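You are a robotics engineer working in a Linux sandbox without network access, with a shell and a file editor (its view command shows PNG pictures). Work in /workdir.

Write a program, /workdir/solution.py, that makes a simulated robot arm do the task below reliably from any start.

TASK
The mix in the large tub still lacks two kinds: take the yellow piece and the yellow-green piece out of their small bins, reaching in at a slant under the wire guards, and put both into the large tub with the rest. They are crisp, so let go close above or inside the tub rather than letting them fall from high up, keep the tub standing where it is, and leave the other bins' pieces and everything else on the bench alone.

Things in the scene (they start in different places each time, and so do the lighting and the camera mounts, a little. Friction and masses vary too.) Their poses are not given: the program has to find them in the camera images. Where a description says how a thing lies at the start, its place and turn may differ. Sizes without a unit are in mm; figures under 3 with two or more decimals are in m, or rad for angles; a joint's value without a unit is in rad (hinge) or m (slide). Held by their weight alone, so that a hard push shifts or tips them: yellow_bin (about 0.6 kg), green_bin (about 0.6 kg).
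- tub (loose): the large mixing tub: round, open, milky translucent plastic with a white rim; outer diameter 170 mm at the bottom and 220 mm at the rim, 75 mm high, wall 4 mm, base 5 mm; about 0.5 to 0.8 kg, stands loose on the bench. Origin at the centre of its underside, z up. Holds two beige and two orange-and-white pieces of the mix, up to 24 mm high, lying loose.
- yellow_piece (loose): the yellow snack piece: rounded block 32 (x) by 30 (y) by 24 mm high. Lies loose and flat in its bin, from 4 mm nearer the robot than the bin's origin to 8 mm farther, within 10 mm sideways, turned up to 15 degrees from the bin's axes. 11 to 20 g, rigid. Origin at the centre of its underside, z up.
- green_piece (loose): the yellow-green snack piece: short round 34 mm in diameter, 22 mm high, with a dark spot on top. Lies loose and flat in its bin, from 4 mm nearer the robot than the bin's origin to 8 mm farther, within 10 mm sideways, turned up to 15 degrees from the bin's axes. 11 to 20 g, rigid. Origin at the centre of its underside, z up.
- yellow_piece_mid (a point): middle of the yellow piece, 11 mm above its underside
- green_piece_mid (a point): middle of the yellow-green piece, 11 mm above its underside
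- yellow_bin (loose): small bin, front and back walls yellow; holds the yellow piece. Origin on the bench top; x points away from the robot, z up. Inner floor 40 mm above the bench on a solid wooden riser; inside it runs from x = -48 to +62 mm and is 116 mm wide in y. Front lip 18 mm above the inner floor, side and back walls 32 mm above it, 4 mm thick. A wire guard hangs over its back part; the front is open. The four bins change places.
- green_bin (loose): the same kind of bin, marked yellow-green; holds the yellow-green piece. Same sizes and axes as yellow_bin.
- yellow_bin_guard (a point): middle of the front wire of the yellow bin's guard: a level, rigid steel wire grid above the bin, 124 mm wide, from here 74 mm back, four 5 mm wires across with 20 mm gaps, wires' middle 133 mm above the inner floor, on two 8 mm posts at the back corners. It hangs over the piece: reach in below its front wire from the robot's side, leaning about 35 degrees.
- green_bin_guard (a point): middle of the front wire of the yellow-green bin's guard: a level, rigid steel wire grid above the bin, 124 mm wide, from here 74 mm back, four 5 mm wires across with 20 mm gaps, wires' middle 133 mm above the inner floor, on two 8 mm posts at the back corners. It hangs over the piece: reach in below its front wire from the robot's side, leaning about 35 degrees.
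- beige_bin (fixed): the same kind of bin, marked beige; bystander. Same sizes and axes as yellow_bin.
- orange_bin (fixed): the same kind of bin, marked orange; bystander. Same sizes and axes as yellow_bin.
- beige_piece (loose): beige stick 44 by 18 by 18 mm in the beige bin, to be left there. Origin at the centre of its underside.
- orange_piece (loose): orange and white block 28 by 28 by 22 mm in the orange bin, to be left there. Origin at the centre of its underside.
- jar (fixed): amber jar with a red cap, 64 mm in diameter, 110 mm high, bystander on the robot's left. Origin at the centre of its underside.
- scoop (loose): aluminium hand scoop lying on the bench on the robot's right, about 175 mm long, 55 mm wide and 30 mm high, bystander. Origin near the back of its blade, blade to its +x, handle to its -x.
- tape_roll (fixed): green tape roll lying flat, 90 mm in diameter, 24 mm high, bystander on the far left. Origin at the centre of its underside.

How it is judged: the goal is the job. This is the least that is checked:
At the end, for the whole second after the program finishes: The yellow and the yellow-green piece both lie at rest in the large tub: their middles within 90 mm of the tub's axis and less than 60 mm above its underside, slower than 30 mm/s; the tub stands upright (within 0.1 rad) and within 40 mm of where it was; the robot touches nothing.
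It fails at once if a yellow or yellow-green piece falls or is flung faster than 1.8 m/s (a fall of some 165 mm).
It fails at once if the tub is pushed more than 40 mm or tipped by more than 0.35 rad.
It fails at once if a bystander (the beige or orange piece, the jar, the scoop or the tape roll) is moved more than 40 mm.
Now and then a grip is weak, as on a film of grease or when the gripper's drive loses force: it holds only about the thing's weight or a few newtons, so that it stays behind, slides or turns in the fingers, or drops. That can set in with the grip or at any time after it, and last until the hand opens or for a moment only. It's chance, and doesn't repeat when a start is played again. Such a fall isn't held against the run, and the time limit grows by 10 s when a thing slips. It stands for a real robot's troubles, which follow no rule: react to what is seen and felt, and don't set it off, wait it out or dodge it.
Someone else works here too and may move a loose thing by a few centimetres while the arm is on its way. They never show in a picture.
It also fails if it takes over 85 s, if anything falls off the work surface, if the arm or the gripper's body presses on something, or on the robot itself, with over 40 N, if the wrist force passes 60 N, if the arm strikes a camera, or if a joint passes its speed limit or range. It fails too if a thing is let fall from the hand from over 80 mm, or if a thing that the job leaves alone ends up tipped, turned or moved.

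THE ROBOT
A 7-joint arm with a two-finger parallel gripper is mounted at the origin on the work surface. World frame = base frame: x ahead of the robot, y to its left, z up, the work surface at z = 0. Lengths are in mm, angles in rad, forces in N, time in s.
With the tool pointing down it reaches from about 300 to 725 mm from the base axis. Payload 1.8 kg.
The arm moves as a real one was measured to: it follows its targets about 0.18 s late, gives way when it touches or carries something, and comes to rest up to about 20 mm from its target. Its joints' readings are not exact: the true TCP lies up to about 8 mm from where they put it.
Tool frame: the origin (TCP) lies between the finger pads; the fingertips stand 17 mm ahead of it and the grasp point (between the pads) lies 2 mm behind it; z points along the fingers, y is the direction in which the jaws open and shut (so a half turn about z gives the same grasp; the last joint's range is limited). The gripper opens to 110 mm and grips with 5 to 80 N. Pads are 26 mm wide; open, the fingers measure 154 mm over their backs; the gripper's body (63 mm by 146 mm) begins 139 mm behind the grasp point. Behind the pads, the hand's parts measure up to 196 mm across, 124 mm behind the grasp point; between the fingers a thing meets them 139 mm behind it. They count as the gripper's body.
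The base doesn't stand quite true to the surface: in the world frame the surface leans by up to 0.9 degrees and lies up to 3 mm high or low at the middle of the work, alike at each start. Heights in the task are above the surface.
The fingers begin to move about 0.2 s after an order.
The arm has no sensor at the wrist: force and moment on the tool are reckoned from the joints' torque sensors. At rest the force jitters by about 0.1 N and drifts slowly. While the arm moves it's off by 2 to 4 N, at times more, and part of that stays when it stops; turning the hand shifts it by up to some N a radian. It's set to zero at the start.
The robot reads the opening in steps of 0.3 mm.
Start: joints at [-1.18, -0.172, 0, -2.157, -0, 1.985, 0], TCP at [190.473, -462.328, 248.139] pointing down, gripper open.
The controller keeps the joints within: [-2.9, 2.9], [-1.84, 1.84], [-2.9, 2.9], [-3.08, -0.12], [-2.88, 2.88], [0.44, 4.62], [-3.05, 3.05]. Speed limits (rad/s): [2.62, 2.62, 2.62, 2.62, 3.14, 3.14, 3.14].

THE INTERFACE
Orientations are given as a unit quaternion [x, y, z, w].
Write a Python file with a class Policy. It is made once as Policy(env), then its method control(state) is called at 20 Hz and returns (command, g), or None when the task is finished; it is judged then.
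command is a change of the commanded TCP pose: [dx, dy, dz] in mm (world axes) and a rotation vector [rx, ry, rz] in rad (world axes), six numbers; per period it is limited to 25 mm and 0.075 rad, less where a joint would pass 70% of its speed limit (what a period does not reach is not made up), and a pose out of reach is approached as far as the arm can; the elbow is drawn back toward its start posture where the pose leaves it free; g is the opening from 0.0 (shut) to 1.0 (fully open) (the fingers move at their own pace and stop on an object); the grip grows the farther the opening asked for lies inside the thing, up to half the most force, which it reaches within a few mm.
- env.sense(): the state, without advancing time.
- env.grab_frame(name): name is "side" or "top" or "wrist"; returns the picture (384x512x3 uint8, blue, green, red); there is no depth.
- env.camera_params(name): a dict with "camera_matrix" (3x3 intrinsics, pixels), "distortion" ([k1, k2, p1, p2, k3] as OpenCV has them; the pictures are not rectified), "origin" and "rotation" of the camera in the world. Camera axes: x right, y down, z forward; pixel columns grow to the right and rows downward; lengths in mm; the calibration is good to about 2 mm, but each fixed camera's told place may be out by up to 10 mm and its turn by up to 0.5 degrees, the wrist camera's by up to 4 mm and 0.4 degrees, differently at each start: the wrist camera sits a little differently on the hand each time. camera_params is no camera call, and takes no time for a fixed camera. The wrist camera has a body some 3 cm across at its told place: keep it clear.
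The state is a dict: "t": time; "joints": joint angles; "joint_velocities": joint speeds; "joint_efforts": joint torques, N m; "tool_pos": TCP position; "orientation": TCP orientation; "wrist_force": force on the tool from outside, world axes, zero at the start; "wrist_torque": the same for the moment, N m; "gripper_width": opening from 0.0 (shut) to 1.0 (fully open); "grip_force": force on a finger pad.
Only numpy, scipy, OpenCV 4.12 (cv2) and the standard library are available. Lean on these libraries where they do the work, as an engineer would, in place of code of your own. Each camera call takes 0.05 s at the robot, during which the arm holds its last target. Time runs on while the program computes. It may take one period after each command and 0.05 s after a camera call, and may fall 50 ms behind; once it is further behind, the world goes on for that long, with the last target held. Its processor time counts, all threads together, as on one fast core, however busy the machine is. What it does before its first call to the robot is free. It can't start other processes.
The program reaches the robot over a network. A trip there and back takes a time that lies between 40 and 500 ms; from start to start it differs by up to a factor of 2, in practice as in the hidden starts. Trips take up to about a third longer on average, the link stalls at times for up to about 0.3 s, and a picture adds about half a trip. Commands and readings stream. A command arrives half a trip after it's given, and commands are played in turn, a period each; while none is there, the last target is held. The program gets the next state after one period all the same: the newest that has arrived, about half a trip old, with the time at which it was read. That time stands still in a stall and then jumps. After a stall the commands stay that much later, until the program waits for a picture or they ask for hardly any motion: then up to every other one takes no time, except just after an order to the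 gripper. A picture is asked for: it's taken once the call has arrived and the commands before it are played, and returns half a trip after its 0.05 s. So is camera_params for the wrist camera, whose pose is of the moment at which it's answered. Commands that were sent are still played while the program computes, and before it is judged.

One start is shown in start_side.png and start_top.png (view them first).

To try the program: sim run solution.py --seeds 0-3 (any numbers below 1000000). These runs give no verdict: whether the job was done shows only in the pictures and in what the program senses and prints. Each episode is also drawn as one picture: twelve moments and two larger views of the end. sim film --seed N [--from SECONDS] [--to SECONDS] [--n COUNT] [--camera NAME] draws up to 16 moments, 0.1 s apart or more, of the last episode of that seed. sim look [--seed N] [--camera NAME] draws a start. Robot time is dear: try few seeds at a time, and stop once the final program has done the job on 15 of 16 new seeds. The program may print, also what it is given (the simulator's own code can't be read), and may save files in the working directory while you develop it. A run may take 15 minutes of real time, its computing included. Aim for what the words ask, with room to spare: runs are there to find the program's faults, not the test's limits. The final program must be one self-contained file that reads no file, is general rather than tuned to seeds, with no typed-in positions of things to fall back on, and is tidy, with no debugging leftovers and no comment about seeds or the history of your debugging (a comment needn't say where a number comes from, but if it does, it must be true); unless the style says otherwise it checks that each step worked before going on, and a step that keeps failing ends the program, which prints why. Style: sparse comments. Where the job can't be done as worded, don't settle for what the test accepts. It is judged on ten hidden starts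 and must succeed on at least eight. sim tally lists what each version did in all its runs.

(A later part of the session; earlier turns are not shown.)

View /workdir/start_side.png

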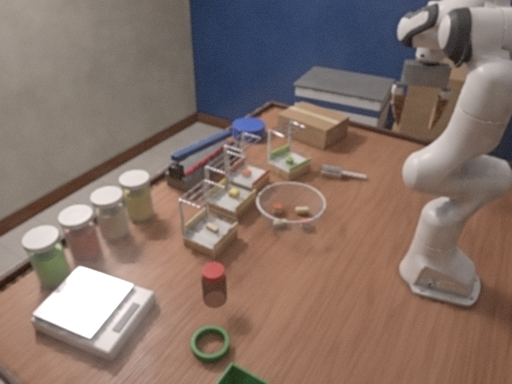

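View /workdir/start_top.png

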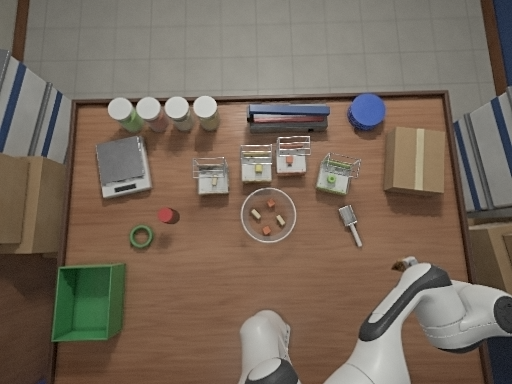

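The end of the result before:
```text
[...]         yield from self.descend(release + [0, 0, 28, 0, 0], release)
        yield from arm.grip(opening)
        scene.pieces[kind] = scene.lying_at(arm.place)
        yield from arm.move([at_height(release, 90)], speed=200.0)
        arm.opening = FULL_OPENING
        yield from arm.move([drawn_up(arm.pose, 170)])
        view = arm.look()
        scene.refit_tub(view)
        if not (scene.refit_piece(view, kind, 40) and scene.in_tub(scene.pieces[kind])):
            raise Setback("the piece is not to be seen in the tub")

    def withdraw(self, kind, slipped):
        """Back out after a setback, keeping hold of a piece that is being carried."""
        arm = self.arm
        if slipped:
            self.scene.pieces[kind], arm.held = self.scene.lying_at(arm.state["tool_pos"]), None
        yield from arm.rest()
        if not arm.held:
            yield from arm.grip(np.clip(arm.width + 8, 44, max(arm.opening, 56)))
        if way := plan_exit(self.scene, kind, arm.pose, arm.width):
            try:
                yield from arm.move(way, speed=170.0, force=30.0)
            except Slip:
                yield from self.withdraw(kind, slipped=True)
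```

```bash
cd /workdir && cat -n solution.py | sed -n 1,480p
```

```bash
cd /workdir && cat -n solution.py | sed -n '481,$p'
```

```text
     1	"""Take the yellow and the yellow-green piece from their guarded bins and lay them in the tub.
     2	
     3	The top camera gives the layout, the wrist camera refines it, and each hand pose is chosen
     4	for its clearance from what was seen. Lengths in mm, angles in rad. A thing's pose is
     5	(x, y, z, yaw); a hand pose is (x, y, z, yaw, lean), leaning back from the way it heads.
     6	"""
     7	from collections import namedtuple
     8	
     9	import cv2
    10	import numpy as np
    11	from scipy import ndimage
    12	from scipy.linalg import null_space
    13	from scipy.spatial import cKDTree
    14	from scipy.spatial.transform import Rotation
    15	
    16	FLOOR_Z, LIP_Z, WALL_Z, GUARD_Z = 40.0, 58.0, 72.0, 173.0
    17	WIRES_X = np.linspace(-9.0, 65.0, 4)
    18	TUB_FLOOR_Z, TUB_FLOOR_RADIUS, RIM_Z, RIM_RADIUS = 5.0, 81.0, 75.0, 108.0
    19	JAR_Z, JAR_RADIUS = 110.0, 32.0
    20	PIECE_HUE = {"yellow": (53.0, 11.0), "green": (86.0, 18.0)}  # centre and spread, degrees
    21	
    22	PERIOD, REACH, FULL_OPENING = 0.05, 790.0, 110.0
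    23	SHOULDER, TCP_TO_WRIST, WRIST_OFFSET = np.array([0, 0, 333.0]), 331.0, 88.0
    24	WRIST_SPAN = (265.0, 690.0)  # usable distances from shoulder to wrist
    25	LINKS = ((0, 333, 0), (0, 0, -90), (0, 316, 90), (82.5, 0, 90), (-82.5, 384, -90), (0, 0, 90), (88, 331, 90))
    26	JOINT_PACE = 0.38 * np.array([2.62] * 4 + [3.14] * 3)
    27	ELBOW_PULL = 0.025 * np.array([0, 0, 1, 0, 1, 0, 0])
    28	FRICTION_LAG, LAG_TRAVEL = np.array([0, 0.009, 0, 0.005, 0, 0.023, 0]), 0.035
    29	FELT_AFTER = (0.28, 0.62)  # s after a command, when the readings begin and cease to show it
    30	TIP_Z, TIP_HALF_WIDTH = 17.0, 12.0
    31	FINGER_TAPER = ((0, TIP_Z, 8, 5), (-15, 0, 14, 5), (-30, -15, 19, 5), (-48, -30, 26, 6), (-70, -48, 35, 10),
    32	                (-105, -70, 40, 15))  # tool z from and to, thickness, wanted margin
    33	SAFE_Z, SLANT, STANDOFF = 225.0, np.radians(33), 55.0
    34	FLOOR_GAP, DROP_GAP = 4.0, 3.0
    35	JAWS = np.array([(58, 0, 0, 0), (50, 0, 0, 0.16), (50, 0, -5, 0.7), (50, 0, 5, 0.7), (50, -7, 0, 1.0),
    36	                 (50, 7, 0, 1.0), (42, 0, 0, 1.2)])  # opening, shift ahead, shift aside, cost
    37	SHUT, THINNEST = 13.0, 18.0
    38	TRIES, NO_ROOM = 5, 25.0
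    39	
    40	Held = namedtuple("Held", "corners lean width")  # the piece's corners in tool axes, lean and width at the grasp
    41	
    42	
    43	class Setback(Exception):
    44	    """A step did not work and may be tried again."""
    45	
    46	
    47	class Bump(Setback):
    48	    """The hand pressed on something."""
    49	
    50	
    51	class Slip(Setback):
    52	    """The piece left the fingers."""
    53	
    54	
    55	# Geometry
    56	
    57	def line(a, b, step=6.0):
    58	    return np.linspace(a, b, int(np.linalg.norm(np.subtract(b, a)) / step) + 2)
    59	
    60	
    61	def ring(radius, z, count):
    62	    a = np.linspace(0, 2 * np.pi, count, endpoint=False)
    63	    return np.c_[radius * np.cos(a), radius * np.sin(a), np.full(count, z)]
    64	
    65	
    66	def grid(*axes):
    67	    return np.stack(np.meshgrid(*axes, indexing="ij"), -1).reshape(-1, len(axes)).astype(float)
    68	
    69	
    70	def apart(a, b):
    71	    return np.linalg.norm(a[..., :2] - b[..., :2], axis=-1)
    72	
    73	
    74	def bearing(point):
    75	    return np.arctan2(point[1], point[0])
    76	
    77	
    78	def placed(points, pose):
    79	    """World points of a model at one pose or at an array of poses."""
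    80	    pose = np.asarray(pose, float)
    81	    turn = Rotation.from_rotvec(pose[..., 3:] * [0, 0, 1]).as_matrix()
    82	    return points @ np.swapaxes(turn, -1, -2) + pose[..., None, :3]
    83	
    84	
    85	def local(point, pose):
    86	    return Rotation.from_euler("z", -pose[3]).apply(point[:3] - pose[:3])
    87	
    88	
    89	def attitude(hand):
    90	    yaw, lean = np.moveaxis(np.asarray(hand)[..., 3:], -1, 0)
    91	    return Rotation.from_euler("ZYX", np.stack([yaw, -lean, np.full_like(yaw, np.pi)], -1))
    92	
    93	
    94	def reachable(hand):
    95	    """The same pose, leaning less if the elbow would otherwise fold too tightly or stretch too far."""
    96	    options = np.tile(hand, (24, 1))
    97	    options[:, 4] = np.linspace(hand[4], 0, 24)
    98	    axis = attitude(options).apply([0, 0, 1])
    99	    arm = options[:, :3] - TCP_TO_WRIST * axis - SHOULDER
   100	    along = np.sum(arm * axis, 1)
   101	    across = np.sqrt(np.sum(arm ** 2, 1) - along ** 2) - WRIST_OFFSET
   102	    span = np.hypot(along, across)
   103	    roomy = (span >= WRIST_SPAN[0]) & (span <= WRIST_SPAN[1])
   104	    return options[roomy.argmax() if roomy.any() else -1]
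   105	
   106	
   107	def drawn_back(hand, distance):
   108	    return reachable(hand - np.r_[distance * attitude(hand).apply([0, 0, 1]), 0, 0])
   109	
   110	
   111	def drawn_up(hand, z):
   112	    """The hand drawn back along its own axis to height z."""
   113	    return drawn_back(hand, max(0.0, z - hand[2]) / np.cos(hand[4]))
   114	
   115	
   116	def at_height(hand, z):
   117	    return reachable(np.r_[hand[:2], z, hand[3:]])
   118	
   119	
   120	def bin_walls(heights):
   121	    corners = [(-50, 60), (64, 60), (64, -60), (-50, -60), (-50, 60)]
   122	    tops = (WALL_Z, WALL_Z, WALL_Z, LIP_Z)
   123	    return np.vstack([line([*a, top - h], [*b, top - h], 8)
   124	                      for a, b, top in zip(corners, corners[1:], tops) for h in heights])
   125	
   126	
   127	def piece_model(kind):
   128	    """Corners of the piece's convex hull about the centre of its underside."""
   129	    if kind == "green":
   130	        return np.vstack([ring(r, z, 20) for r, z in ((14.5, 0), (17, 3), (17, 19), (14.5, 22))])
   131	    corners = grid([-1, 1], [-1, 1], [-1, 1])
   132	    return np.vstack([corners * half + [0, 0, 12] for half in np.array([13, 12, 9]) + 3 * np.eye(3)])
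   133	
   134	
   135	BIN_SOLID = np.vstack([bin_walls((0, 20, 42))]
   136	                      + [line([x, -60, GUARD_Z], [x, 60, GUARD_Z], 8) for x in WIRES_X]
   137	                      + [line([WIRES_X[0], y, GUARD_Z], [WIRES_X[-1], y, GUARD_Z], 8) for y in (-60, 60)]
   138	                      + [line([62, y, WALL_Z], [62, y, GUARD_Z], 8) for y in (-58, 58)])
   139	TUB_SOLID = np.vstack([ring(RIM_RADIUS, RIM_Z, 80), ring(99, 48, 60), ring(90, 22, 60)])
   140	JAR_SOLID = np.vstack([ring(JAR_RADIUS, z, 20) for z in (20, 50, 80, JAR_Z)] + [ring(14, JAR_Z, 6)])
   141	
   142	
   143	def hand_boxes(opening, holding=False):
   144	    """Tool-frame boxes (low corner, high corner, wanted margin) around the hand and the space it closes on."""
   145	    y = opening / 2
   146	    parts = [(-13, 13, y + thick, back, front, margin) for back, front, thick, margin in FINGER_TAPER]
   147	    parts += [(-16, 16, y + 43, -141, -105, 18), (-32, 32, 73, -215, -141, 18),  # carriers, body
   148	              (52, 86, 38, -222, -187, 25), (-55, 55, 55, -380, -215, 25)]  # camera, wrist
   149	    if holding:
   150	        parts.append((-24, 14, 17, -6, 32, 15))
   151	    return np.array([(x0, -half, z0, x1, half, z1, margin) for x0, x1, half, z0, z1, margin in parts], np.float32)
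   152	
   153	
   154	def crowding(hands, boxes, obstacles):
   155	    """Cost of cutting into the wanted margins along some hand poses, and the least clearance."""
   156	    hands = np.asarray(hands)
   157	    near = obstacles[apart(obstacles, hands[:, None]).min(0) < 230]
   158	    points = ((near - hands[:, None, :3]) @ attitude(hands).as_matrix()).reshape(-1, 3).astype(np.float32)
   159	    points = points[(np.abs(points[:, 0] - 15) < 100) & (np.abs(points[:, 1]) < 100) & (points[:, 2] < 50)]
   160	    outside = np.maximum(boxes[:, None, :3] - points, points - boxes[:, None, 3:6])
   161	    distance = np.linalg.norm(np.maximum(outside, 0), axis=2) + np.minimum(outside.max(2), 0)
   162	    gaps = distance.min(1, initial=50.0) - 2.5
   163	    return np.sum(np.maximum(1 - gaps / boxes[:, 6], 0) ** 2), gaps.min()
   164	
   165	
   166	# Vision
   167	
   168	class Outline:
   169	    """Points on a thing's white parts, each with a way out of the white and, for a bar, its half width."""
   170	
   171	    def __init__(self, parts):
   172	        self.points = np.vstack([p for p, _, _ in parts])
   173	        self.out = np.vstack([np.broadcast_to(o, p.shape) for p, o, _ in parts])
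   174	        self.half = np.concatenate([np.full(len(p), half) for p, _, half in parts])[:, None]
   175	
   176	    def pairs(self, reach):
   177	        return np.vstack([self.points - reach * (self.half == 0) * self.out,
   178	                          self.points + (reach + self.half) * self.out])
   179	
   180	
   181	def bin_outline(view, pose):
   182	    """A side wall seen from inside is white up to its top; seen from outside, down to the riser."""
   183	    x, y = np.eye(3)[:2]
   184	    camera_y = local(view.origin, pose)[1]
   185	    parts = [(line([-48, -50, LIP_Z], [-48, 50, LIP_Z], 7), -x, 0),
   186	             (line([62, -45, FLOOR_Z], [62, 45, FLOOR_Z], 10), x, 0)]
   187	    for s in (-1, 1):
   188	        z = WALL_Z if s * camera_y < 62 else FLOOR_Z - 2
   189	        parts.append((line([-35, 62 * s, z], [50, 62 * s, z], 8), s * y, 0))
   190	        parts += [(line([w, -45, GUARD_Z], [w, 45, GUARD_Z], 25), s * x, 2.5) for w in WIRES_X]
   191	        parts += [(line([3, w, GUARD_Z], [53, w, GUARD_Z], 12), s * y, 2.5) for w in (-59.5, 59.5)]
   192	        parts += [(line([62, w, 90], [62, w, 150], 25), s * y, 4.5) for w in (-58, 58)]
   193	    return Outline(parts)
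   194	
   195	
   196	TUB_OUTLINE = Outline([(ring(RIM_RADIUS, RIM_Z, 72), s * ring(1, 0, 72), 2.5) for s in (-1, 1)])
   197	BIN_FLOOR = grid([-38, -26, 30], [-45, -33, 33, 45], [FLOOR_Z])
   198	BIN_MIDDLE = grid([-4, 2, 8], [-10, -5, 0, 5, 10], [FLOOR_Z + 20])
   199	BIN_PAINT = [grid([-54, -47], [-63, 63], [FLOOR_Z - 4, LIP_Z]), grid([61, 68], [-63, 63], [FLOOR_Z, WALL_Z + 1])]
   200	BIN_WIRES = [grid([x - 3, x + 3], [-62, 62], [GUARD_Z]) for x in WIRES_X]
   201	
   202	
   203	class View:
   204	    """A rectified picture with its camera pose."""
   205	
   206	    def __init__(self, image, params, origin, rotation):
   207	        self.K, self.origin, self.R = params["camera_matrix"], np.asarray(origin), rotation.as_matrix()
   208	        self.P = self.K @ np.c_[self.R.T, -self.R.T @ self.origin]
   209	        image = cv2.undistort(image, self.K, params["distortion"])
   210	        self.hidden = cv2.dilate((image.max(2) == 0).astype(np.uint8), None, iterations=2)
   211	        self.bgr = cv2.GaussianBlur(image.astype(np.float32), (0, 0), 0.6)
   212	        b, g, r = cv2.split(self.bgr + 8)
   213	        # Near 0 on white and steel, about -0.45 on wood, in light or shade.
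   214	        self.white = np.clip(np.log(b / np.maximum(g, r)), -0.5, 0.0)
   215	
   216	    def project(self, points):
   217	        flat = np.ascontiguousarray(points, np.float32).reshape(-1, 1, 3)
   218	        return cv2.perspectiveTransform(flat, self.P).reshape(points.shape[:-1] + (2,))
   219	
   220	    def on_plane(self, pixel, z):
   221	        ray = self.R @ np.linalg.solve(self.K, [pixel[0], pixel[1], 1.0])
   222	        return self.origin + ray * (z - self.origin[2]) / ray[2]
   223	
   224	    def scale(self, point):
   225	        """Pixels per mm at a point."""
   226	        return self.K[0, 0] / max((point[:3] - self.origin) @ self.R[:, 2], 100.0)
   227	
   228	    def sample(self, picture, points):
   229	        return cv2.remap(picture, self.project(points), None, cv2.INTER_LINEAR, borderValue=(np.nan,) * 3)
   230	
   231	    def plan(self, picture, z, fill):
   232	        """The work area at height z in 5 mm cells, and each cell's place."""
   233	        xs, ys = np.arange(150, 850, 5), np.arange(-550, 550, 5)
   234	        cells = grid(xs, ys, [z]).reshape(len(xs), len(ys), 3)
   235	        return np.nan_to_num(self.sample(picture, cells), nan=fill), cells
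   236	
   237	    def paint(self, picture, points, value):
   238	        hull = cv2.convexHull(np.round(self.project(points) * 8).astype(np.int32))
   239	        cv2.fillConvexPoly(picture, hull, value, shift=3)
   240	
   241	    def score(self, outline, poses, reach):
   242	        """Mean contrast along the outline at each pose, and the share of it in sight."""
   243	        white = cv2.GaussianBlur(self.white, (0, 0), max(0.3, 0.35 * reach * self.scale(poses.mean(0))))
   244	        white[self.hidden > 0] = np.nan
   245	        inner, outer = np.hsplit(self.sample(white, placed(outline.pairs(reach), poses)), 2)
   246	        seen = np.isfinite(inner - outer).mean(1)
   247	        return np.nan_to_num(inner - outer).mean(1) / np.maximum(seen, 0.4), seen
   248	
   249	    def fit(self, outline, pose, span, turn, rise):
   250	        """Best pose within `span` and `turn` of a guess, coarse to fine; `rise` frees the height."""
   251	        steps = np.arange(-span, span + 1, 6.0)
   252	        poses = pose + grid(steps, steps, [0], np.arange(-turn, turn + 0.01, 0.08))
   253	        pose = poses[self.score(outline, poses, 7.0)[0].argmax()]
   254	        sight = (self.origin - pose[:3] - [0, 0, RIM_Z]) / (self.origin[2] - RIM_Z)
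   255	        moves = np.array([[1, 0, 0, 0], [0, 1, 0, 0], [*(2 * sight), 0], [0, 0, 0, 0.015]])
   256	        three = [0, -1, 1]
   257	        moves = grid(three, three, three if rise else [0], three if turn else [0]) @ moves
   258	        for step in (3.0, 1.5, 0.75, 0.35):
   259	            for _ in range(4):
   260	                poses = pose + step * moves
   261	                scores, seen = self.score(outline, poses, max(2.0 + step, 1.2 / self.scale(pose)))
   262	                best = scores.argmax()
   263	                pose = poses[best]
   264	                if best == 0:
   265	                    break
   266	        return pose, scores[best], seen[best]
   267	
   268	    def likeness(self, kind, bins):
   269	        """How like the piece's colour each pixel is, 0 to 1; NaN where hidden or on a bin's paint."""
   270	        floors = self.sample(self.bgr, placed(BIN_FLOOR, bins)).reshape(-1, 3) + 1
   271	        floors = floors / floors.mean(1, keepdims=True)
   272	        floors = np.vstack([floors[np.ptp(floors, axis=1) < 0.15], np.ones(3, np.float32)])
   273	        hue, saturation, _ = cv2.split(cv2.cvtColor(self.bgr / np.median(floors, 0), cv2.COLOR_BGR2HSV))
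   274	        centre, spread = PIECE_HUE[kind]
   275	        like = np.clip((saturation - 0.12) / 0.17, 0, 1) * np.exp(-((hue - centre) / spread) ** 4)
   276	        hidden = self.hidden.copy()
   277	        for pose in bins:
   278	            for part in BIN_PAINT + (BIN_WIRES if self.scale(pose) > 0.5 else []):
   279	                self.paint(hidden, placed(part, pose), 1)
   280	        like[hidden > 0] = np.nan
   281	        return like
   282	
   283	
   284	def peaks(response, size, count):
   285	    rows, cols = np.nonzero(response == ndimage.maximum_filter(response, size))
   286	    order = np.argsort(-response[rows, cols])[:count]
   287	    return rows[order], cols[order]
   288	
   289	
   290	def find_bins(view):
   291	    """The four things within reach that look most like a bin with a piece in it."""
   292	    white, cells = view.plan(view.white, FLOOR_Z, -0.5)
   293	    response = 1.6 * cv2.blur(white, (21, 19)) - cv2.blur(white, (33, 33))
   294	    response[np.hypot(cells[..., 0], cells[..., 1]) > REACH] = -1
   295	    ranked = []
   296	    for cell in cells[peaks(response, 11, 14)]:
   297	        guess = np.r_[cell[:2], 0, 0.5 * bearing(cell)]
   298	        pose, score, _ = view.fit(bin_outline(view, guess), guess, 30, 0.32, False)
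   299	        floor, middle = (view.sample(view.white, placed(p, [pose])) for p in (BIN_FLOOR, BIN_MIDDLE))
   300	        ranked.append((score + 0.2 * floor.mean() + 0.5 * min(np.median(floor) - middle.min(), 0.08), pose))
   301	    bins = []
   302	    for _, pose in sorted(ranked, key=lambda item: -item[0]):
   303	        if np.hypot(*pose[:2]) < REACH and all(apart(pose, other) > 105 for other in bins):
   304	            bins.append(pose)
   305	    return np.array(bins[:4])
   306	
   307	
   308	def find_tub(view):
   309	    white, cells = view.plan(view.white, RIM_Z, -0.5)
   310	    off_rim = (np.hypot(*np.mgrid[-25:26, -25:26]) * 5.0 - RIM_RADIUS) / 6
   311	    kernel = (1 - off_rim ** 2) * np.exp(-0.5 * off_rim ** 2)
   312	    cell = cells[peaks(cv2.filter2D(white, -1, kernel - kernel.mean()), 9, 1)][0]
   313	    pose, score, _ = view.fit(TUB_OUTLINE, np.r_[cell[:2], 0, 0], 6, 0, False)
   314	    return pose if score > 0.035 else None
   315	
   316	
   317	def find_jar(view):
   318	    hue, saturation, _ = cv2.split(cv2.cvtColor(view.bgr, cv2.COLOR_BGR2HSV))
   319	    red, cells = view.plan((((hue < 8) | (hue > 335)) & (saturation > 0.3)).astype(np.float32), JAR_Z, 0)
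   320	    cell = cells[peaks(cv2.blur(red, (9, 9)) - cv2.blur(red, (21, 21)), 9, 1)][0]
   321	    return np.r_[cell[:2], 0, 0]
   322	
   323	
   324	def find_mix(view, tub):
   325	    """Points, about the tub's origin, on top of whatever lies in the tub."""
   326	    cells = grid(np.arange(-78, 79, 3), np.arange(-78, 79, 3), [TUB_FLOOR_Z + 22])
   327	    cells = cells[np.hypot(cells[:, 0], cells[:, 1]) < 78]
   328	    red = np.log(view.sample(view.bgr, placed(cells, [tub]))[0, :, 2] + 1)
   329	    terms, bare = np.c_[np.ones(len(cells)), cells[:, :2]], slice(None)
   330	    for _ in range(3):
   331	        excess = red - terms @ np.linalg.lstsq(terms[bare], red[bare], rcond=None)[0]
   332	        bare = np.abs(excess) < 0.12
   333	    mix = cells[excess > 0.12]
   334	    return mix[cKDTree(mix).query_ball_point(mix, 7, return_length=True) >= 8]
   335	
   336	
   337	def find_clutter(view):
   338	    """Points on pale or green things, taken as low obstacles: the scoop and the tape roll."""
   339	    odd = (view.white > -0.2) | (view.bgr[..., 1] > view.bgr[..., 2] * 1.2)
   340	    odd, cells = view.plan(odd.astype(np.float32), 28.0, 0)
   341	    return cells[ndimage.binary_opening(odd > 0.5, np.ones((2, 2)))]
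   342	
   343	
   344	def piece_response(view, like):
   345	    """Plan view of how much each place within reach looks like a piece."""
   346	    like, cells = view.plan(like, FLOOR_Z, 0)
   347	    response = 1.3 * cv2.blur(like, (5, 5)) - 2 * cv2.blur(like, (13, 13))
   348	    return response * (np.hypot(cells[..., 0], cells[..., 1]) < REACH), cells
   349	
   350	
   351	def match_piece(view, like, kind, guess, span, yaws):
   352	    """Slide the piece's silhouette over a colour map near a guess: (pose, quality from 0 to 1)."""
   353	    middle, scale = guess[:3] + [0, 0, 12], view.scale(guess)
   354	    half, reach = int(36 * scale) + 2, int(span * scale) + 1
   355	    centre = view.project(middle)
   356	    window = cv2.getRectSubPix(np.pad(like, 1), (2 * (half + reach) + 1,) * 2, (centre + 1).tolist())
   357	    best = (guess, 0.0)
   358	    for yaw in yaws if kind == "yellow" else [0.0]:
   359	        corners = view.project(placed(piece_model(kind), np.r_[guess[:3], yaw])) - centre + half
   360	        shape = np.zeros((2 * half + 1,) * 2, np.float32)
   361	        cv2.fillConvexPoly(shape, cv2.convexHull(np.round(corners * 8).astype(np.int32)), 1, shift=3)
   362	        core = cv2.GaussianBlur(shape, (0, 0), 1.5 * scale)
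   363	        around = (cv2.GaussianBlur(shape, (0, 0), 5 * scale) > 0.05) * (1 - core)
   364	        kernel = core / core.sum() - around / around.sum()
   365	        _, quality, _, peak = cv2.minMaxLoc(cv2.matchTemplate(window, kernel, cv2.TM_CCORR))
   366	        if quality > best[1]:
   367	            best = np.r_[view.on_plane(centre + peak - reach, middle[2])[:2], guess[2], yaw], quality
   368	    return best
   369	
   370	
   371	class Scene:
   372	    """What is known of the bench, in the frame that the arm's readings give."""
   373	
   374	    def __init__(self, view):
   375	        self.bins, self.tub, self.jar = find_bins(view), find_tub(view), find_jar(view)
   376	        if len(self.bins) < 4 or self.tub is None:
   377	            raise Setback("the four bins and the tub are not all in sight")
   378	        self.mix = find_mix(view, self.tub)
   379	        clutter = find_clutter(view)
   380	        self.clutter = clutter[(apart(clutter, self.bins[:, None]).min(0) > 125) & (apart(clutter, self.tub) > 125)]
   381	        self.top_error, self.aligned = np.zeros(4), False
   382	        self.blocked = []  # (yaw, lean) of approaches that did not get through
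   383	        self.pieces, self.background = {}, {}
   384	        for kind in PIECE_HUE:
   385	            like = np.nan_to_num(view.likeness(kind, self.bins))
   386	            response, cells = piece_response(view, like)
   387	            in_bins = np.where(apart(cells, self.bins[:, None, None]).min(0) < 35, response, 0)
   388	            if in_bins.max() < 0.15:
   389	                raise Setback(f"no {kind} piece is in sight in the bins")
   390	            self.pieces[kind] = self.resting(view, cells[peaks(in_bins, 5, 1)][0])
   391	            view.paint(like, placed(2 * piece_model(kind), self.pieces[kind]), 0)
   392	            self.background[kind] = cv2.dilate(like, None)
   393	
   394	    def bin_under(self, point):
   395	        for i, pose in enumerate(self.bins):
   396	            x, y, _ = local(point, pose)
   397	            if -50 < x < 64 and abs(y) < 60:
   398	                return i
   399	        return None
   400	
   401	    def in_tub(self, point):
   402	        return apart(point, self.tub) < TUB_FLOOR_RADIUS + 5
   403	
   404	    def lying_at(self, point):
   405	        """Pose of a piece on whatever is below a point."""
   406	        under = self.bin_under(point)
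   407	        z = self.tub[2] + TUB_FLOOR_Z * self.in_tub(point) if under is None else self.bins[under, 2] + FLOOR_Z
   408	        return np.r_[point[:2], z, 0]
   409	
   410	    def resting(self, view, point):
   411	        """Pose of a piece seen in the direction of a point."""
   412	        pixel = view.project(point[:3])
   413	        for z in (FLOOR_Z, self.tub[2]):
   414	            place = view.on_plane(pixel, z + 14)
   415	            if self.bin_under(place) is not None:
   416	                break
   417	        return self.lying_at(place)
   418	
   419	    def obstacles(self, leaving_out):
   420	        points = [placed(BIN_SOLID, self.bins).reshape(-1, 3), placed(TUB_SOLID, self.tub),
   421	                  placed(JAR_SOLID, self.jar), placed(self.mix, self.tub), self.clutter]
   422	        points += [placed(piece_model(k), pose) for k, pose in self.pieces.items() if k != leaving_out]
   423	        return np.vstack(points)
   424	
   425	    def shift(self, offset):
   426	        for pose in (self.bins, self.tub, self.jar, self.top_error, *self.pieces.values()):
   427	            pose += offset
   428	        self.clutter += offset[:3]
   429	
   430	    def move_with(self, pose, fitted, carried):
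   431	        for piece in carried:
   432	            piece[:3] += fitted[:3] - pose[:3]
   433	        pose[:] = fitted
   434	
   435	    def refit_bin(self, view, i, rise=True):
   436	        pose, score, seen = view.fit(bin_outline(view, self.bins[i]), self.bins[i], 54, 0.24, rise)
   437	        others = np.delete(self.bins, i, 0)
   438	        if score < (0.095 if rise else 0.06) or seen < 0.45 or abs(pose[2] - self.bins[i, 2]) > 16 or apart(others, pose).min() < 90:
   439	            return False
   440	        if not self.aligned:
   441	            self.shift((pose - self.bins[i]) * [1, 1, 1, 0] * (apart(pose, self.bins[i]) < 33))
   442	            self.aligned = True
   443	        self.move_with(self.bins[i], pose, [p for p in self.pieces.values() if self.bin_under(p) == i])
   444	        return True
   445	
   446	    def refit_tub(self, view, rise=True):
   447	        pose, score, seen = view.fit(TUB_OUTLINE, self.tub, 66, 0, rise)
   448	        if score < 0.05 or seen < 0.3 or abs(pose[2]) > 25:
   449	            return False
   450	        self.move_with(self.tub, pose, [p for p in self.pieces.values() if self.in_tub(p)])
   451	        return True
   452	
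   453	    def refit_near(self, view, point):
   454	        """Update the bins and the tub around a point; False if a bin under it cannot be made out."""
   455	        under = self.bin_under(point)
   456	        distances = apart(self.bins, point)
   457	        found = [i for i in np.argsort(distances) if distances[i] < 240 and self.refit_bin(view, i)]
   458	        if apart(self.tub, point) < 200:
   459	            self.refit_tub(view)
   460	        return under is None or under in found
   461	
   462	    def refit_piece(self, view, kind, span):
   463	        like = view.likeness(kind, self.bins)
   464	        rough, quality = match_piece(view, np.nan_to_num(like), kind, self.pieces[kind], span, [0, np.pi / 4])
   465	        if quality < 0.16 or np.hypot(*rough[:2]) > REACH:
   466	            return False
   467	        if apart(rough, self.tub) > TUB_FLOOR_RADIUS:
   468	            pixels = view.project(placed(ring(RIM_RADIUS - 4, RIM_Z, 60), self.tub)).astype(np.int32)
   469	            rim = cv2.polylines(np.zeros_like(view.hidden), [pixels], True, 1, int(14 * view.scale(self.tub)))
   470	            like[(rim > 0) & (like < 0.4)] = np.nan
   471	        guess, yaws = self.resting(view, rough[:3] + [0, 0, 14]), np.arange(24) * np.pi / 24
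   472	        self.pieces[kind] = match_piece(view, np.nan_to_num(like, nan=0.4), kind, guess, 12, yaws)[0]
   473	        return True
   474	
   475	    def search(self, view, kind):
   476	        """Places where the top camera sees a piece that was not there at first, likeliest first."""
   477	        for i in range(len(self.bins)):
   478	            self.refit_bin(view, i, rise=False)
   479	        self.refit_tub(view, rise=False)
   480	        new = np.maximum(np.nan_to_num(view.likeness(kind, self.bins)) - self.background[kind], 0)
```

```text
   481	        response, cells = piece_response(view, new)
   482	        where = peaks(response, 9, 2)
   483	        return [self.resting(view, cell) for cell, strength in zip(cells[where], response[where]) if strength > 0.06]
   484	
   485	
   486	# Planning
   487	
   488	def way_in(grasp, start):
   489	    """Poses down the hand's axis to the stand-off; from a different attitude low down, backing out first."""
   490	    turn = np.abs(grasp - start)[3:].max()
   491	    if start[2] > SAFE_Z - 25:
   492	        way = [drawn_up(grasp, SAFE_Z), drawn_back(grasp, 110)]
   493	    elif turn > 0.45:
   494	        way = [drawn_up(start, SAFE_Z), drawn_up(grasp, SAFE_Z), drawn_back(grasp, 110)]
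   495	    elif turn > 0.25 or apart(drawn_back(grasp, STANDOFF), start) > 22:
   496	        way = [drawn_back(start, 35), drawn_back(grasp, STANDOFF + 35)]
   497	    else:
   498	        way = []
   499	    return way + [drawn_back(grasp, STANDOFF)]
   500	
   501	
   502	def grasp_options(scene, kind, start):
   503	    """Rows of (cost, yaw, lean, opening, shift ahead, shift aside), the most natural first."""
   504	    piece, under = scene.pieces[kind], scene.bin_under(scene.pieces[kind])
   505	    if under is None:
   506	        heading, slant, turns, leans = bearing(piece), 0.0, np.linspace(-1.5, 1.5, 21), np.linspace(-0.6, 0.6, 7)
   507	    else:
   508	        heading, slant, turns = scene.bins[under, 3], SLANT, np.linspace(-0.7, 0.7, 15)
   509	        leans = SLANT + np.radians([-10, -5, 0, 5, 11])
   510	    turn, lean, choice = grid(turns, leans, range(len(JAWS))).T
   511	    yaw, (opening, ahead, aside, cost) = heading + turn, JAWS[choice.astype(int)].T
   512	    if kind == "yellow":
   513	        skew = np.abs((yaw - piece[3] + np.pi / 4) % (np.pi / 2) - np.pi / 4)
   514	        cost += 0.6 * skew ** 2 + 2 * (opening - 2 * np.abs(aside) < 35 + 14 * skew)
   515	    cost += (0.6 * turn ** 2 + 8 * (lean - slant) ** 2) * (0.25 if under is None else 1)
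   516	    if start[2] < SAFE_Z - 25:
   517	        cost += 3 * (yaw - start[3]) ** 2 + 12 * (lean - start[4]) ** 2
   518	    for tried_yaw, tried_lean in scene.blocked:
   519	        cost += np.hypot(yaw - tried_yaw, 2 * (lean - tried_lean)) < 0.16
   520	    return np.c_[cost, yaw, lean, opening, ahead, aside][np.argsort(cost)]
   521	
   522	
   523	def plan_grasp(scene, kind, arm):
   524	    """The hand pose and opening for the piece with the most room on the way in."""
   525	    piece, obstacles, start = scene.pieces[kind], scene.obstacles(kind), arm.pose
   526	    obstacles = obstacles[apart(obstacles, piece) < 260]
   527	    best, rehearsals = (NO_ROOM, None, None), 0
   528	    for cost, yaw, lean, opening, ahead, aside in grasp_options(scene, kind, start):
   529	        if cost > best[0] or rehearsals > 9:
   530	            break
   531	        hand, boxes = reachable(np.r_[piece[:2], piece[2] + 25, yaw, lean]), hand_boxes(opening)
   532	        height = FLOOR_GAP + TIP_Z * np.cos(hand[4]) + TIP_HALF_WIDTH * abs(np.sin(hand[4]))
   533	        hand[:3] = placed(np.array([[ahead - 4 * np.sin(hand[4]), aside, height]]), np.r_[piece[:3], yaw])
   534	        if cost + 2 * crowding([hand], boxes, obstacles)[0] >= best[0]:
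   535	            continue
   536	        crowd, clearance = crowding([drawn_back(hand, d) for d in (0, 25, 55, 90, 130, 180)], boxes, obstacles)
   537	        cost += 2 * crowd
   538	        if cost < best[0] and clearance > -4:
   539	            cost += arm.winding(way_in(hand, start) + [hand, drawn_back(hand, 100)])
   540	            rehearsals += 1
   541	            best = min(best, (cost, hand, opening), key=lambda option: option[0])
   542	    if best[1] is None:
   543	        raise Setback(f"there is no room for the hand around the {kind} piece")
   544	    return best[1:]
   545	
   546	
   547	def free_spot(scene, kind):
   548	    """A bare place on the tub's floor, leaving another for the second piece if that is still to come."""
   549	    spots = grid(np.arange(-40, 41, 4), np.arange(-40, 41, 4), [0])
   550	    spots = spots[np.hypot(spots[:, 0], spots[:, 1]) <= 40] + scene.tub[:3]
   551	    laid = [placed(piece_model(k), p) for k, p in scene.pieces.items() if k != kind and scene.in_tub(p)]
   552	    taken = np.vstack([placed(scene.mix, scene.tub), placed(ring(TUB_FLOOR_RADIUS, 0, 60), scene.tub), *laid])
   553	    room = cKDTree(taken[:, :2]).query(spots[:, :2])[0]
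   554	    if not laid:
   555	        room = np.minimum(np.minimum(room, room[:, None]), apart(spots, spots[:, None]) - 19).max(0)
   556	    return spots[room.argmax()]
   557	
   558	
   559	def plan_release(scene, kind, held, opening, yaw):
   560	    """The hand pose, not far from `yaw`, that has the piece just above a bare place in the tub."""
   561	    spot, obstacles, options = free_spot(scene, kind), scene.obstacles(kind), []
   562	    obstacles = obstacles[apart(obstacles, spot) < 200]
   563	    for turn, lean in grid(np.linspace(-0.9, 0.9, 13), [0.5 * held.lean, 0.8 * held.lean]):
   564	        hand = reachable(np.r_[spot[:2], 40, bearing(spot) + turn, lean])
   565	        corners, tilt = attitude(hand).apply(held.corners), held.lean - hand[4]
   566	        # A piece set down on its front edge rocks back.
   567	        lead = 16 * tilt * np.array([np.cos(hand[3]), np.sin(hand[3])])
   568	        hand[:3] = spot + np.r_[lead - corners[:, :2].mean(0), TUB_FLOOR_Z + DROP_GAP - corners[:, 2].min()]
   569	        cost = crowding([hand], hand_boxes(opening), obstacles)[0]
   570	        options.append((cost + 0.1 * turn ** 2 + 0.2 * (hand[3] - yaw) ** 2 + 2 * tilt ** 2, hand))
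   571	    return min(options, key=lambda option: option[0])[1]
   572	
   573	
   574	def plan_carry(scene, kind, start, release):
   575	    """The lowest clear way from where the hand is to above the tub."""
   576	    obstacles, boxes = scene.obstacles(kind), hand_boxes(34, holding=True)
   577	    for z in np.linspace(np.clip(start[2], 140, SAFE_Z), SAFE_Z, 5):
   578	        way = [drawn_up(start, z), drawn_up(np.r_[scene.tub[:2], RIM_Z - 20, release[3:]], z)]
   579	        if crowding(np.linspace(*way, 24), boxes, obstacles)[0] < 0.02:
   580	            break
   581	    return way
   582	
   583	
   584	def plan_exit(scene, kind, start, opening):
   585	    """The clearest way up to the safe height: along the hand's axis, straight up, or one after the other."""
   586	    if start[2] > SAFE_Z - 15:
   587	        return []
   588	    ways = [[turn, at_height(turn, max(turn[2], SAFE_Z))]
   589	            for turn in (drawn_up(start, z) for z in (SAFE_Z, 150, start[2] + 10))]
   590	    obstacles, boxes = scene.obstacles(kind), hand_boxes(opening)
   591	    return min(ways, key=lambda way: crowding(
   592	        np.vstack([np.linspace(start, way[0], 8)[1:], np.linspace(*way, 6)]), boxes, obstacles)[0])
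   593	
   594	
   595	# Motion
   596	
   597	def jacobian(joints):
   598	    frame, frames = np.eye(4), []
   599	    for q, (a, d, twist) in zip(joints, LINKS):
   600	        c, s, ct, st = np.cos(q), np.sin(q), np.cos(np.radians(twist)), np.sin(np.radians(twist))
   601	        frame = frame @ [[c, -s, 0, a], [s * ct, c * ct, -st, -d * st], [s * st, c * st, ct, d * ct], [0, 0, 0, 1]]
   602	        frames.append(frame[:3])
   603	    axes, origins = np.array(frames)[..., 2], np.array(frames)[..., 3]
   604	    return np.vstack([np.cross(axes, origins[-1] - origins).T, axes.T])
   605	
   606	
   607	class Arm:
   608	    """Moves are generators that yield one command a period."""
   609	
   610	    def __init__(self, env):
   611	        self.env, self.state, self.opening, self.held = env, env.sense(), FULL_OPENING, None
   612	        self.lenses = {name: env.camera_params(name) for name in ("top", "wrist")}
   613	        self.lag = np.zeros(7)
   614	        self.anchor()
   615	        wrist = self.lenses["wrist"]
   616	        self.camera_offset = self.turn.inv().apply(wrist["origin"] - self.place)
   617	        self.camera_turn = self.turn.inv() * Rotation.from_quat(wrist["rotation"])
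   618	
   619	    def anchor(self):
   620	        """Start the next move from the measured pose, so that it makes up the tracking error."""
   621	        self.place, self.turn = np.array(self.state["tool_pos"]), Rotation.from_quat(self.state["orientation"])
   622	
   623	    @property
   624	    def pose(self):
   625	        yaw, pitch, _ = self.turn.as_euler("ZYX")
   626	        return np.r_[self.place, yaw, -pitch]
   627	
   628	    @property
   629	    def width(self):
   630	        return self.state["gripper_width"] * FULL_OPENING
   631	
   632	    def check_grip(self):
   633	        if self.held and self.width < THINNEST:
   634	            raise Slip("the piece slipped from the fingers")
   635	
   636	    def rest(self):
   637	        """Wait until the commands have played out and arm and fingers stand still."""
   638	        past = []
   639	        for tick in range(50):
   640	            past.append((self.state["t"], np.r_[self.state["tool_pos"], self.width]))
   641	            now, here = past[-1]
   642	            before = [p for t, p in past if t <= now - 0.12]
   643	            if tick >= 9 and now - past[0][0] > 0.45 and np.linalg.norm(here - before[-1]) < 1.0:
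   644	                break
   645	            yield np.zeros(6)
   646	        self.anchor()
   647	
   648	    def rehearse(self, hands, speed, nudge=0.0):
   649	        """Yield (step, joints, lag) through hand poses, slowed where a joint would hurry and led by friction lag."""
   650	        place, turn, joints, lag = self.place, self.turn, self.state["joints"] + nudge, self.lag
   651	        for hand, pace in zip(hands, np.broadcast_to(speed, len(hands))):
   652	            leg = np.r_[hand[:3] - place, (attitude(hand) * turn.inv()).as_rotvec()]
   653	            full = PERIOD / max(np.linalg.norm(leg[:3]) / pace, np.linalg.norm(leg[3:]) / 0.9, PERIOD)
   654	            left, place, turn = 1.0, hand[:3], attitude(hand)
   655	            while left > 1e-6:
   656	                J = jacobian(joints)
   657	                inverse = np.linalg.pinv(J)
   658	                hurry = np.abs(inverse @ leg / (JOINT_PACE * PERIOD)).max()
   659	                share = min(left, full / np.clip(full * hurry, 1, 8))
   660	                change = inverse @ leg * share - (np.eye(7) - inverse @ J) @ (ELBOW_PULL * joints)
   661	                more = (np.sign(change) - lag) * (1 - np.exp(-np.abs(change) / LAG_TRAVEL))
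   662	                joints, lag, left = joints + change, lag + more, left - share
   663	                yield leg * share + J @ (FRICTION_LAG * more), joints, lag
   664	
   665	    def winding(self, hands):
   666	        """Cost of how far joints 1 and 3 would wind up; near the singular posture they can run to their stops."""
   667	        elbow, speed = null_space(jacobian(self.state["joints"]))[:, 0], [170] * (len(hands) - 2) + [30, 100]
   668	        joints = np.array([q for nudge, skew in ((-0.15, 0), (0.15, 0), (0, -0.05), (0, 0.05))
   669	                           for _, q, _ in self.rehearse(np.add(hands, [0, 0, 0, skew, 0]), speed, nudge * elbow)])
   670	        return max(0.0, np.abs(joints[:, [0, 2]]).max() - 1.3) ** 2
   671	
   672	    def check_force(self, start, limit, under_way):
   673	        """At a bump, take back the travel still under way and ease off."""
   674	        push = self.state["wrist_force"] - start
   675	        if np.linalg.norm(push) > limit:
   676	            back = 3 * push / np.linalg.norm(push) - under_way
   677	            count = int(np.linalg.norm(back) / 15) + 1
   678	            yield from [np.r_[back / count, 0, 0, 0]] * count
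   679	            yield from self.rest()
   680	            raise Bump(f"the hand met something ({np.linalg.norm(push):.0f} N)")
   681	
   682	    def move(self, hands, speed=260.0, force=20.0):
   683	        """Pass through hand poses, at one speed or one for each leg, and come to rest."""
   684	        steps, _, lags = zip(*self.rehearse(hands, speed))
   685	        steps = ndimage.uniform_filter1d(np.pad(steps, ((2, 2), (0, 0))), 5, 0, mode="constant")
   686	        start, sent = np.array(self.state["wrist_force"]), self.place.copy()
   687	        for step, self.lag in zip(steps, np.pad(lags, ((2, 2), (0, 0)), mode="edge")):
   688	            yield from self.check_force(start, force, sent - self.state["tool_pos"])
   689	            self.check_grip()
   690	            sent += step[:3]
   691	            yield step
   692	        yield from self.rest()
   693	        self.check_grip()
   694	
   695	    def creep(self, goal, direction):
   696	        """Close in on a point along a line under feedback, allowing for commands not yet felt."""
   697	        start, clock = np.array(self.state["wrist_force"]), self.state["t"]
   698	        times, steps = [clock], [np.zeros(3)]
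   699	        for tick in range(110):
   700	            now, error = self.state["t"], goal - self.state["tool_pos"]
   701	            under_way = np.interp(now - np.array(times), FELT_AFTER, (1, 0)) @ np.array(steps)
   702	            if np.linalg.norm(error) < 2 + tick / 50 and np.linalg.norm(under_way) < 2.5 + tick / 50:
   703	                break
   704	            yield from self.check_force(start, 7.0, under_way)
   705	            self.check_grip()
   706	            along = (error - under_way) @ direction
   707	            across = error - under_way - along * direction
   708	            pace = np.interp(np.linalg.norm(np.cross(error, direction)), (3, 7), (1.8, 0))
   709	            steps.append(np.clip(0.25 * across, -1.5, 1.5) + np.clip(0.3 * along, -1, pace) * direction)
   710	            clock = np.clip(clock + PERIOD, now, now + 0.4)
   711	            times.append(clock)
   712	            yield np.r_[steps[-1], 0, 0, 0]
   713	        self.anchor()
   714	
   715	    def grip(self, opening):
   716	        """Open or close, and wait until the fingers are there or have stopped on something."""
   717	        start, self.opening, self.held = self.width, opening, None
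   718	        still = 0
   719	        for _ in range(50):
   720	            before = self.state["t"], self.width
   721	            yield np.zeros(6)
   722	            if self.state["t"] > before[0]:
   723	                still = still + 1 if abs(self.width - before[1]) < 0.7 else 0
   724	            if abs(self.width - opening) < 1.5 or (abs(self.width - start) > 2 and still >= 2):
   725	                break
   726	        self.anchor()
   727	
   728	    def look_from_top(self, correction=np.zeros(3)):
   729	        lens = self.lenses["top"]
   730	        return View(self.env.grab_frame("top"), lens, lens["origin"] + correction, Rotation.from_quat(lens["rotation"]))
   731	
   732	    def look(self):
   733	        image = self.env.grab_frame("wrist")
   734	        self.state = self.env.sense()
   735	        self.anchor()
   736	        view = View(image, self.lenses["wrist"], self.place + self.turn.apply(self.camera_offset),
   737	                    self.turn * self.camera_turn)
   738	        y = self.width / 2
   739	        finger = np.vstack([grid([-14, 14], [y - 2, y + 6], [TIP_Z + 4]), grid([-17, 17], [y - 2, y + 45], [-70, -150])])
   740	        for part in (finger, finger * [1, -1, 1], grid([-32, 34], [-120, 120], [-139, -160])):
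   741	            view.paint(view.hidden, self.place + self.turn.apply(part), 1)
   742	        return view
   743	
   744	
   745	class Policy:
   746	    def __init__(self, env):
   747	        self.arm, self.scene = Arm(env), None
   748	        self.park = at_height(self.arm.pose, SAFE_Z + 25)
   749	        self.steps = self.run()
   750	
   751	    def control(self, state):
   752	        self.arm.state = state
   753	        command = next(self.steps, None)
   754	        return None if command is None else (command, self.arm.opening / FULL_OPENING)
   755	
   756	    def run(self):
   757	        try:
   758	            self.survey()
   759	            for kind in sorted(PIECE_HUE, key=lambda k: apart(self.scene.pieces[k], self.park)):
   760	                yield from self.deliver(kind)
   761	            print("Both pieces lie in the tub.")
   762	        except Setback as reason:
   763	            print(f"Stopping: {reason}.")
   764	
   765	    def survey(self):
   766	        for tries_left in reversed(range(TRIES)):
   767	            try:
   768	                self.scene = Scene(self.arm.look_from_top())
   769	                return
   770	            except Setback:
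   771	                if not tries_left:
   772	                    raise
   773	
   774	    def deliver(self, kind):
   775	        self.scene.blocked.clear()
   776	        for attempt in range(TRIES):
   777	            try:
   778	                if not self.arm.held:
   779	                    yield from self.find(kind)
   780	                    if self.scene.in_tub(self.scene.pieces[kind]):
   781	                        return
   782	                    yield from self.pick(kind)
   783	                yield from self.lay(kind)
   784	                return
   785	            except Setback as reason:
   786	                print(f"{kind} piece, try {attempt + 1}: {reason}.")
   787	                yield from self.withdraw(kind, slipped=isinstance(reason, Slip))
   788	        raise Setback(f"the {kind} piece is not in the tub after {TRIES} tries")
   789	
   790	    def cross_to(self, hand, kind):
   791	        """Go to a pose above the guards by way of the safe height."""
   792	        rise = plan_exit(self.scene, kind, self.arm.pose, self.arm.width)
   793	        way = np.linspace(rise[-1] if rise else self.arm.pose, hand, 5)[1:]
   794	        yield from self.arm.move(rise + [reachable(pose) for pose in way], speed=330.0)
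   795	
   796	    def find(self, kind):
   797	        """Hover where the wrist camera sees the piece; ask the top camera if it is not where expected."""
   798	        scene = self.scene
   799	        if (yield from self.inspect(kind)):
   800	            return
   801	        yield from self.cross_to(self.park, kind)
   802	        last_seen = scene.pieces[kind]
   803	        for place in scene.search(self.arm.look_from_top(scene.top_error[:3]), kind):
   804	            scene.pieces[kind] = place
   805	            if (yield from self.inspect(kind)):
   806	                return
   807	        scene.pieces[kind] = last_seen
   808	        raise Setback("the piece is nowhere in sight")
   809	
   810	    def inspect(self, kind, again=True):
   811	        scene, piece = self.scene, self.scene.pieces[kind]
   812	        under = scene.bin_under(piece)
   813	        yaw, lean = (bearing(piece), 0.3) if under is None else (scene.bins[under, 3], SLANT - 0.05)
   814	        self.arm.opening = FULL_OPENING
   815	        yield from self.cross_to(drawn_up(np.r_[piece[:3] + [0, 0, 25], yaw, lean], SAFE_Z), kind)
   816	        view = self.arm.look()
   817	        if not (scene.refit_near(view, piece.copy()) and scene.refit_piece(view, kind, 170)):
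   818	            return False
   819	        if again and apart(scene.pieces[kind], piece) > 45:
   820	            return (yield from self.inspect(kind, again=False))
   821	        return True
   822	
   823	    def pick(self, kind):
   824	        """Reach in, look once more from close by and close on the piece."""
   825	        arm, scene = self.arm, self.scene
   826	        grasp, arm.opening = plan_grasp(scene, kind, arm)
   827	        try:
   828	            for _ in range(3):
   829	                yield from arm.move(way_in(grasp, arm.pose), speed=170.0, force=12.0)
   830	                view = arm.look()
   831	                if not (scene.refit_near(view, scene.pieces[kind].copy()) and scene.refit_piece(view, kind, 45)):
   832	                    raise Setback("the piece was lost from sight on the way in")
   833	                grasp, arm.opening = plan_grasp(scene, kind, arm)
   834	                if len(way_in(grasp, arm.pose)) == 1:
   835	                    break
   836	            else:
   837	                raise Setback("the hand does not come to line up with the piece")
   838	            yield from self.descend(drawn_back(grasp, 45), grasp)
   839	        except Setback:
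   840	            scene.blocked.append(grasp[3:])
   841	            raise
   842	        yield from arm.grip(SHUT)
   843	        if not THINNEST < arm.width < 46:
   844	            raise Setback("the fingers did not close on the piece")
   845	        corners = arm.turn.inv().apply(placed(piece_model(kind), scene.pieces[kind]) - arm.place)
   846	        arm.held = Held(corners - [0, corners[:, 1].mean(), 0], arm.pose[4], arm.width)
   847	
   848	    def descend(self, gate, goal):
   849	        """Line up at the gate, then creep to the goal; touching down just short of it is fine."""
   850	        arm, direction = self.arm, (goal - gate)[:3] / np.linalg.norm((goal - gate)[:3])
   851	        off_line = np.linalg.norm(np.cross(arm.place - goal[:3], direction))
   852	        if off_line > 9 or (attitude(goal) * arm.turn.inv()).magnitude() > 0.07:
   853	            yield from arm.move([gate], speed=60.0, force=8.0)
   854	        try:
   855	            yield from arm.creep(goal[:3], direction)
   856	        except Bump as bump:
   857	            print(f"Touched down: {bump}.")
   858	        if np.linalg.norm(arm.place - goal[:3]) > 14:
   859	            raise Setback("the hand was stopped short")
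   860	
   861	    def lay(self, kind):
   862	        """Carry the piece over, set it down on a bare place in the tub and see that it lies there."""
   863	        arm, scene, held = self.arm, self.scene, self.arm.held
   864	        opening = held.width + 11
   865	        release = plan_release(scene, kind, held, opening, arm.pose[3])
   866	        # On reversing, joint friction makes the hand stray toward the guard; aim below the axis.
   867	        start = arm.pose - np.r_[arm.turn.apply([7, 0, 0]), 0, 0]
   868	        way = [drawn_back(start, 40)] + plan_carry(scene, kind, start, release)
   869	        yield from arm.move(way, speed=(55.0, 100.0, 190.0), force=15.0)
   870	        if not any(scene.refit_tub(arm.look()) for _ in range(2)):
   871	            raise Setback("the tub is not where it was")
   872	        release = plan_release(scene, kind, held, opening, release[3])
   873	        yield from arm.move([at_height(release, 125), release + [0, 0, 36, 0, 0]], speed=140.0, force=12.0)
   874	        if scene.refit_tub(arm.look()):
   875	            release = plan_release(scene, kind, held, opening, release[3])
   876	        yield from self.descend(release + [0, 0, 28, 0, 0], release)
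   877	        yield from arm.grip(opening)
   878	        scene.pieces[kind] = scene.lying_at(arm.place)
   879	        yield from arm.move([at_height(release, 90)], speed=200.0)
   880	        arm.opening = FULL_OPENING
   881	        yield from arm.move([drawn_up(arm.pose, 170)])
   882	        view = arm.look()
   883	        scene.refit_tub(view)
   884	        if not (scene.refit_piece(view, kind, 40) and scene.in_tub(scene.pieces[kind])):
   885	            raise Setback("the piece is not to be seen in the tub")
   886	
   887	    def withdraw(self, kind, slipped):
   888	        """Back out after a setback, keeping hold of a piece that is being carried."""
   889	        arm = self.arm
   890	        if slipped:
   891	            self.scene.pieces[kind], arm.held = self.scene.lying_at(arm.state["tool_pos"]), None
   892	        yield from arm.rest()
   893	        if not arm.held:
   894	            yield from arm.grip(np.clip(arm.width + 8, 44, max(arm.opening, 56)))
   895	        if way := plan_exit(self.scene, kind, arm.pose, arm.width):
   896	            try:
   897	                yield from arm.move(way, speed=170.0, force=30.0)
   898	            except Slip:
   899	                yield from self.withdraw(kind, slipped=True)
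```

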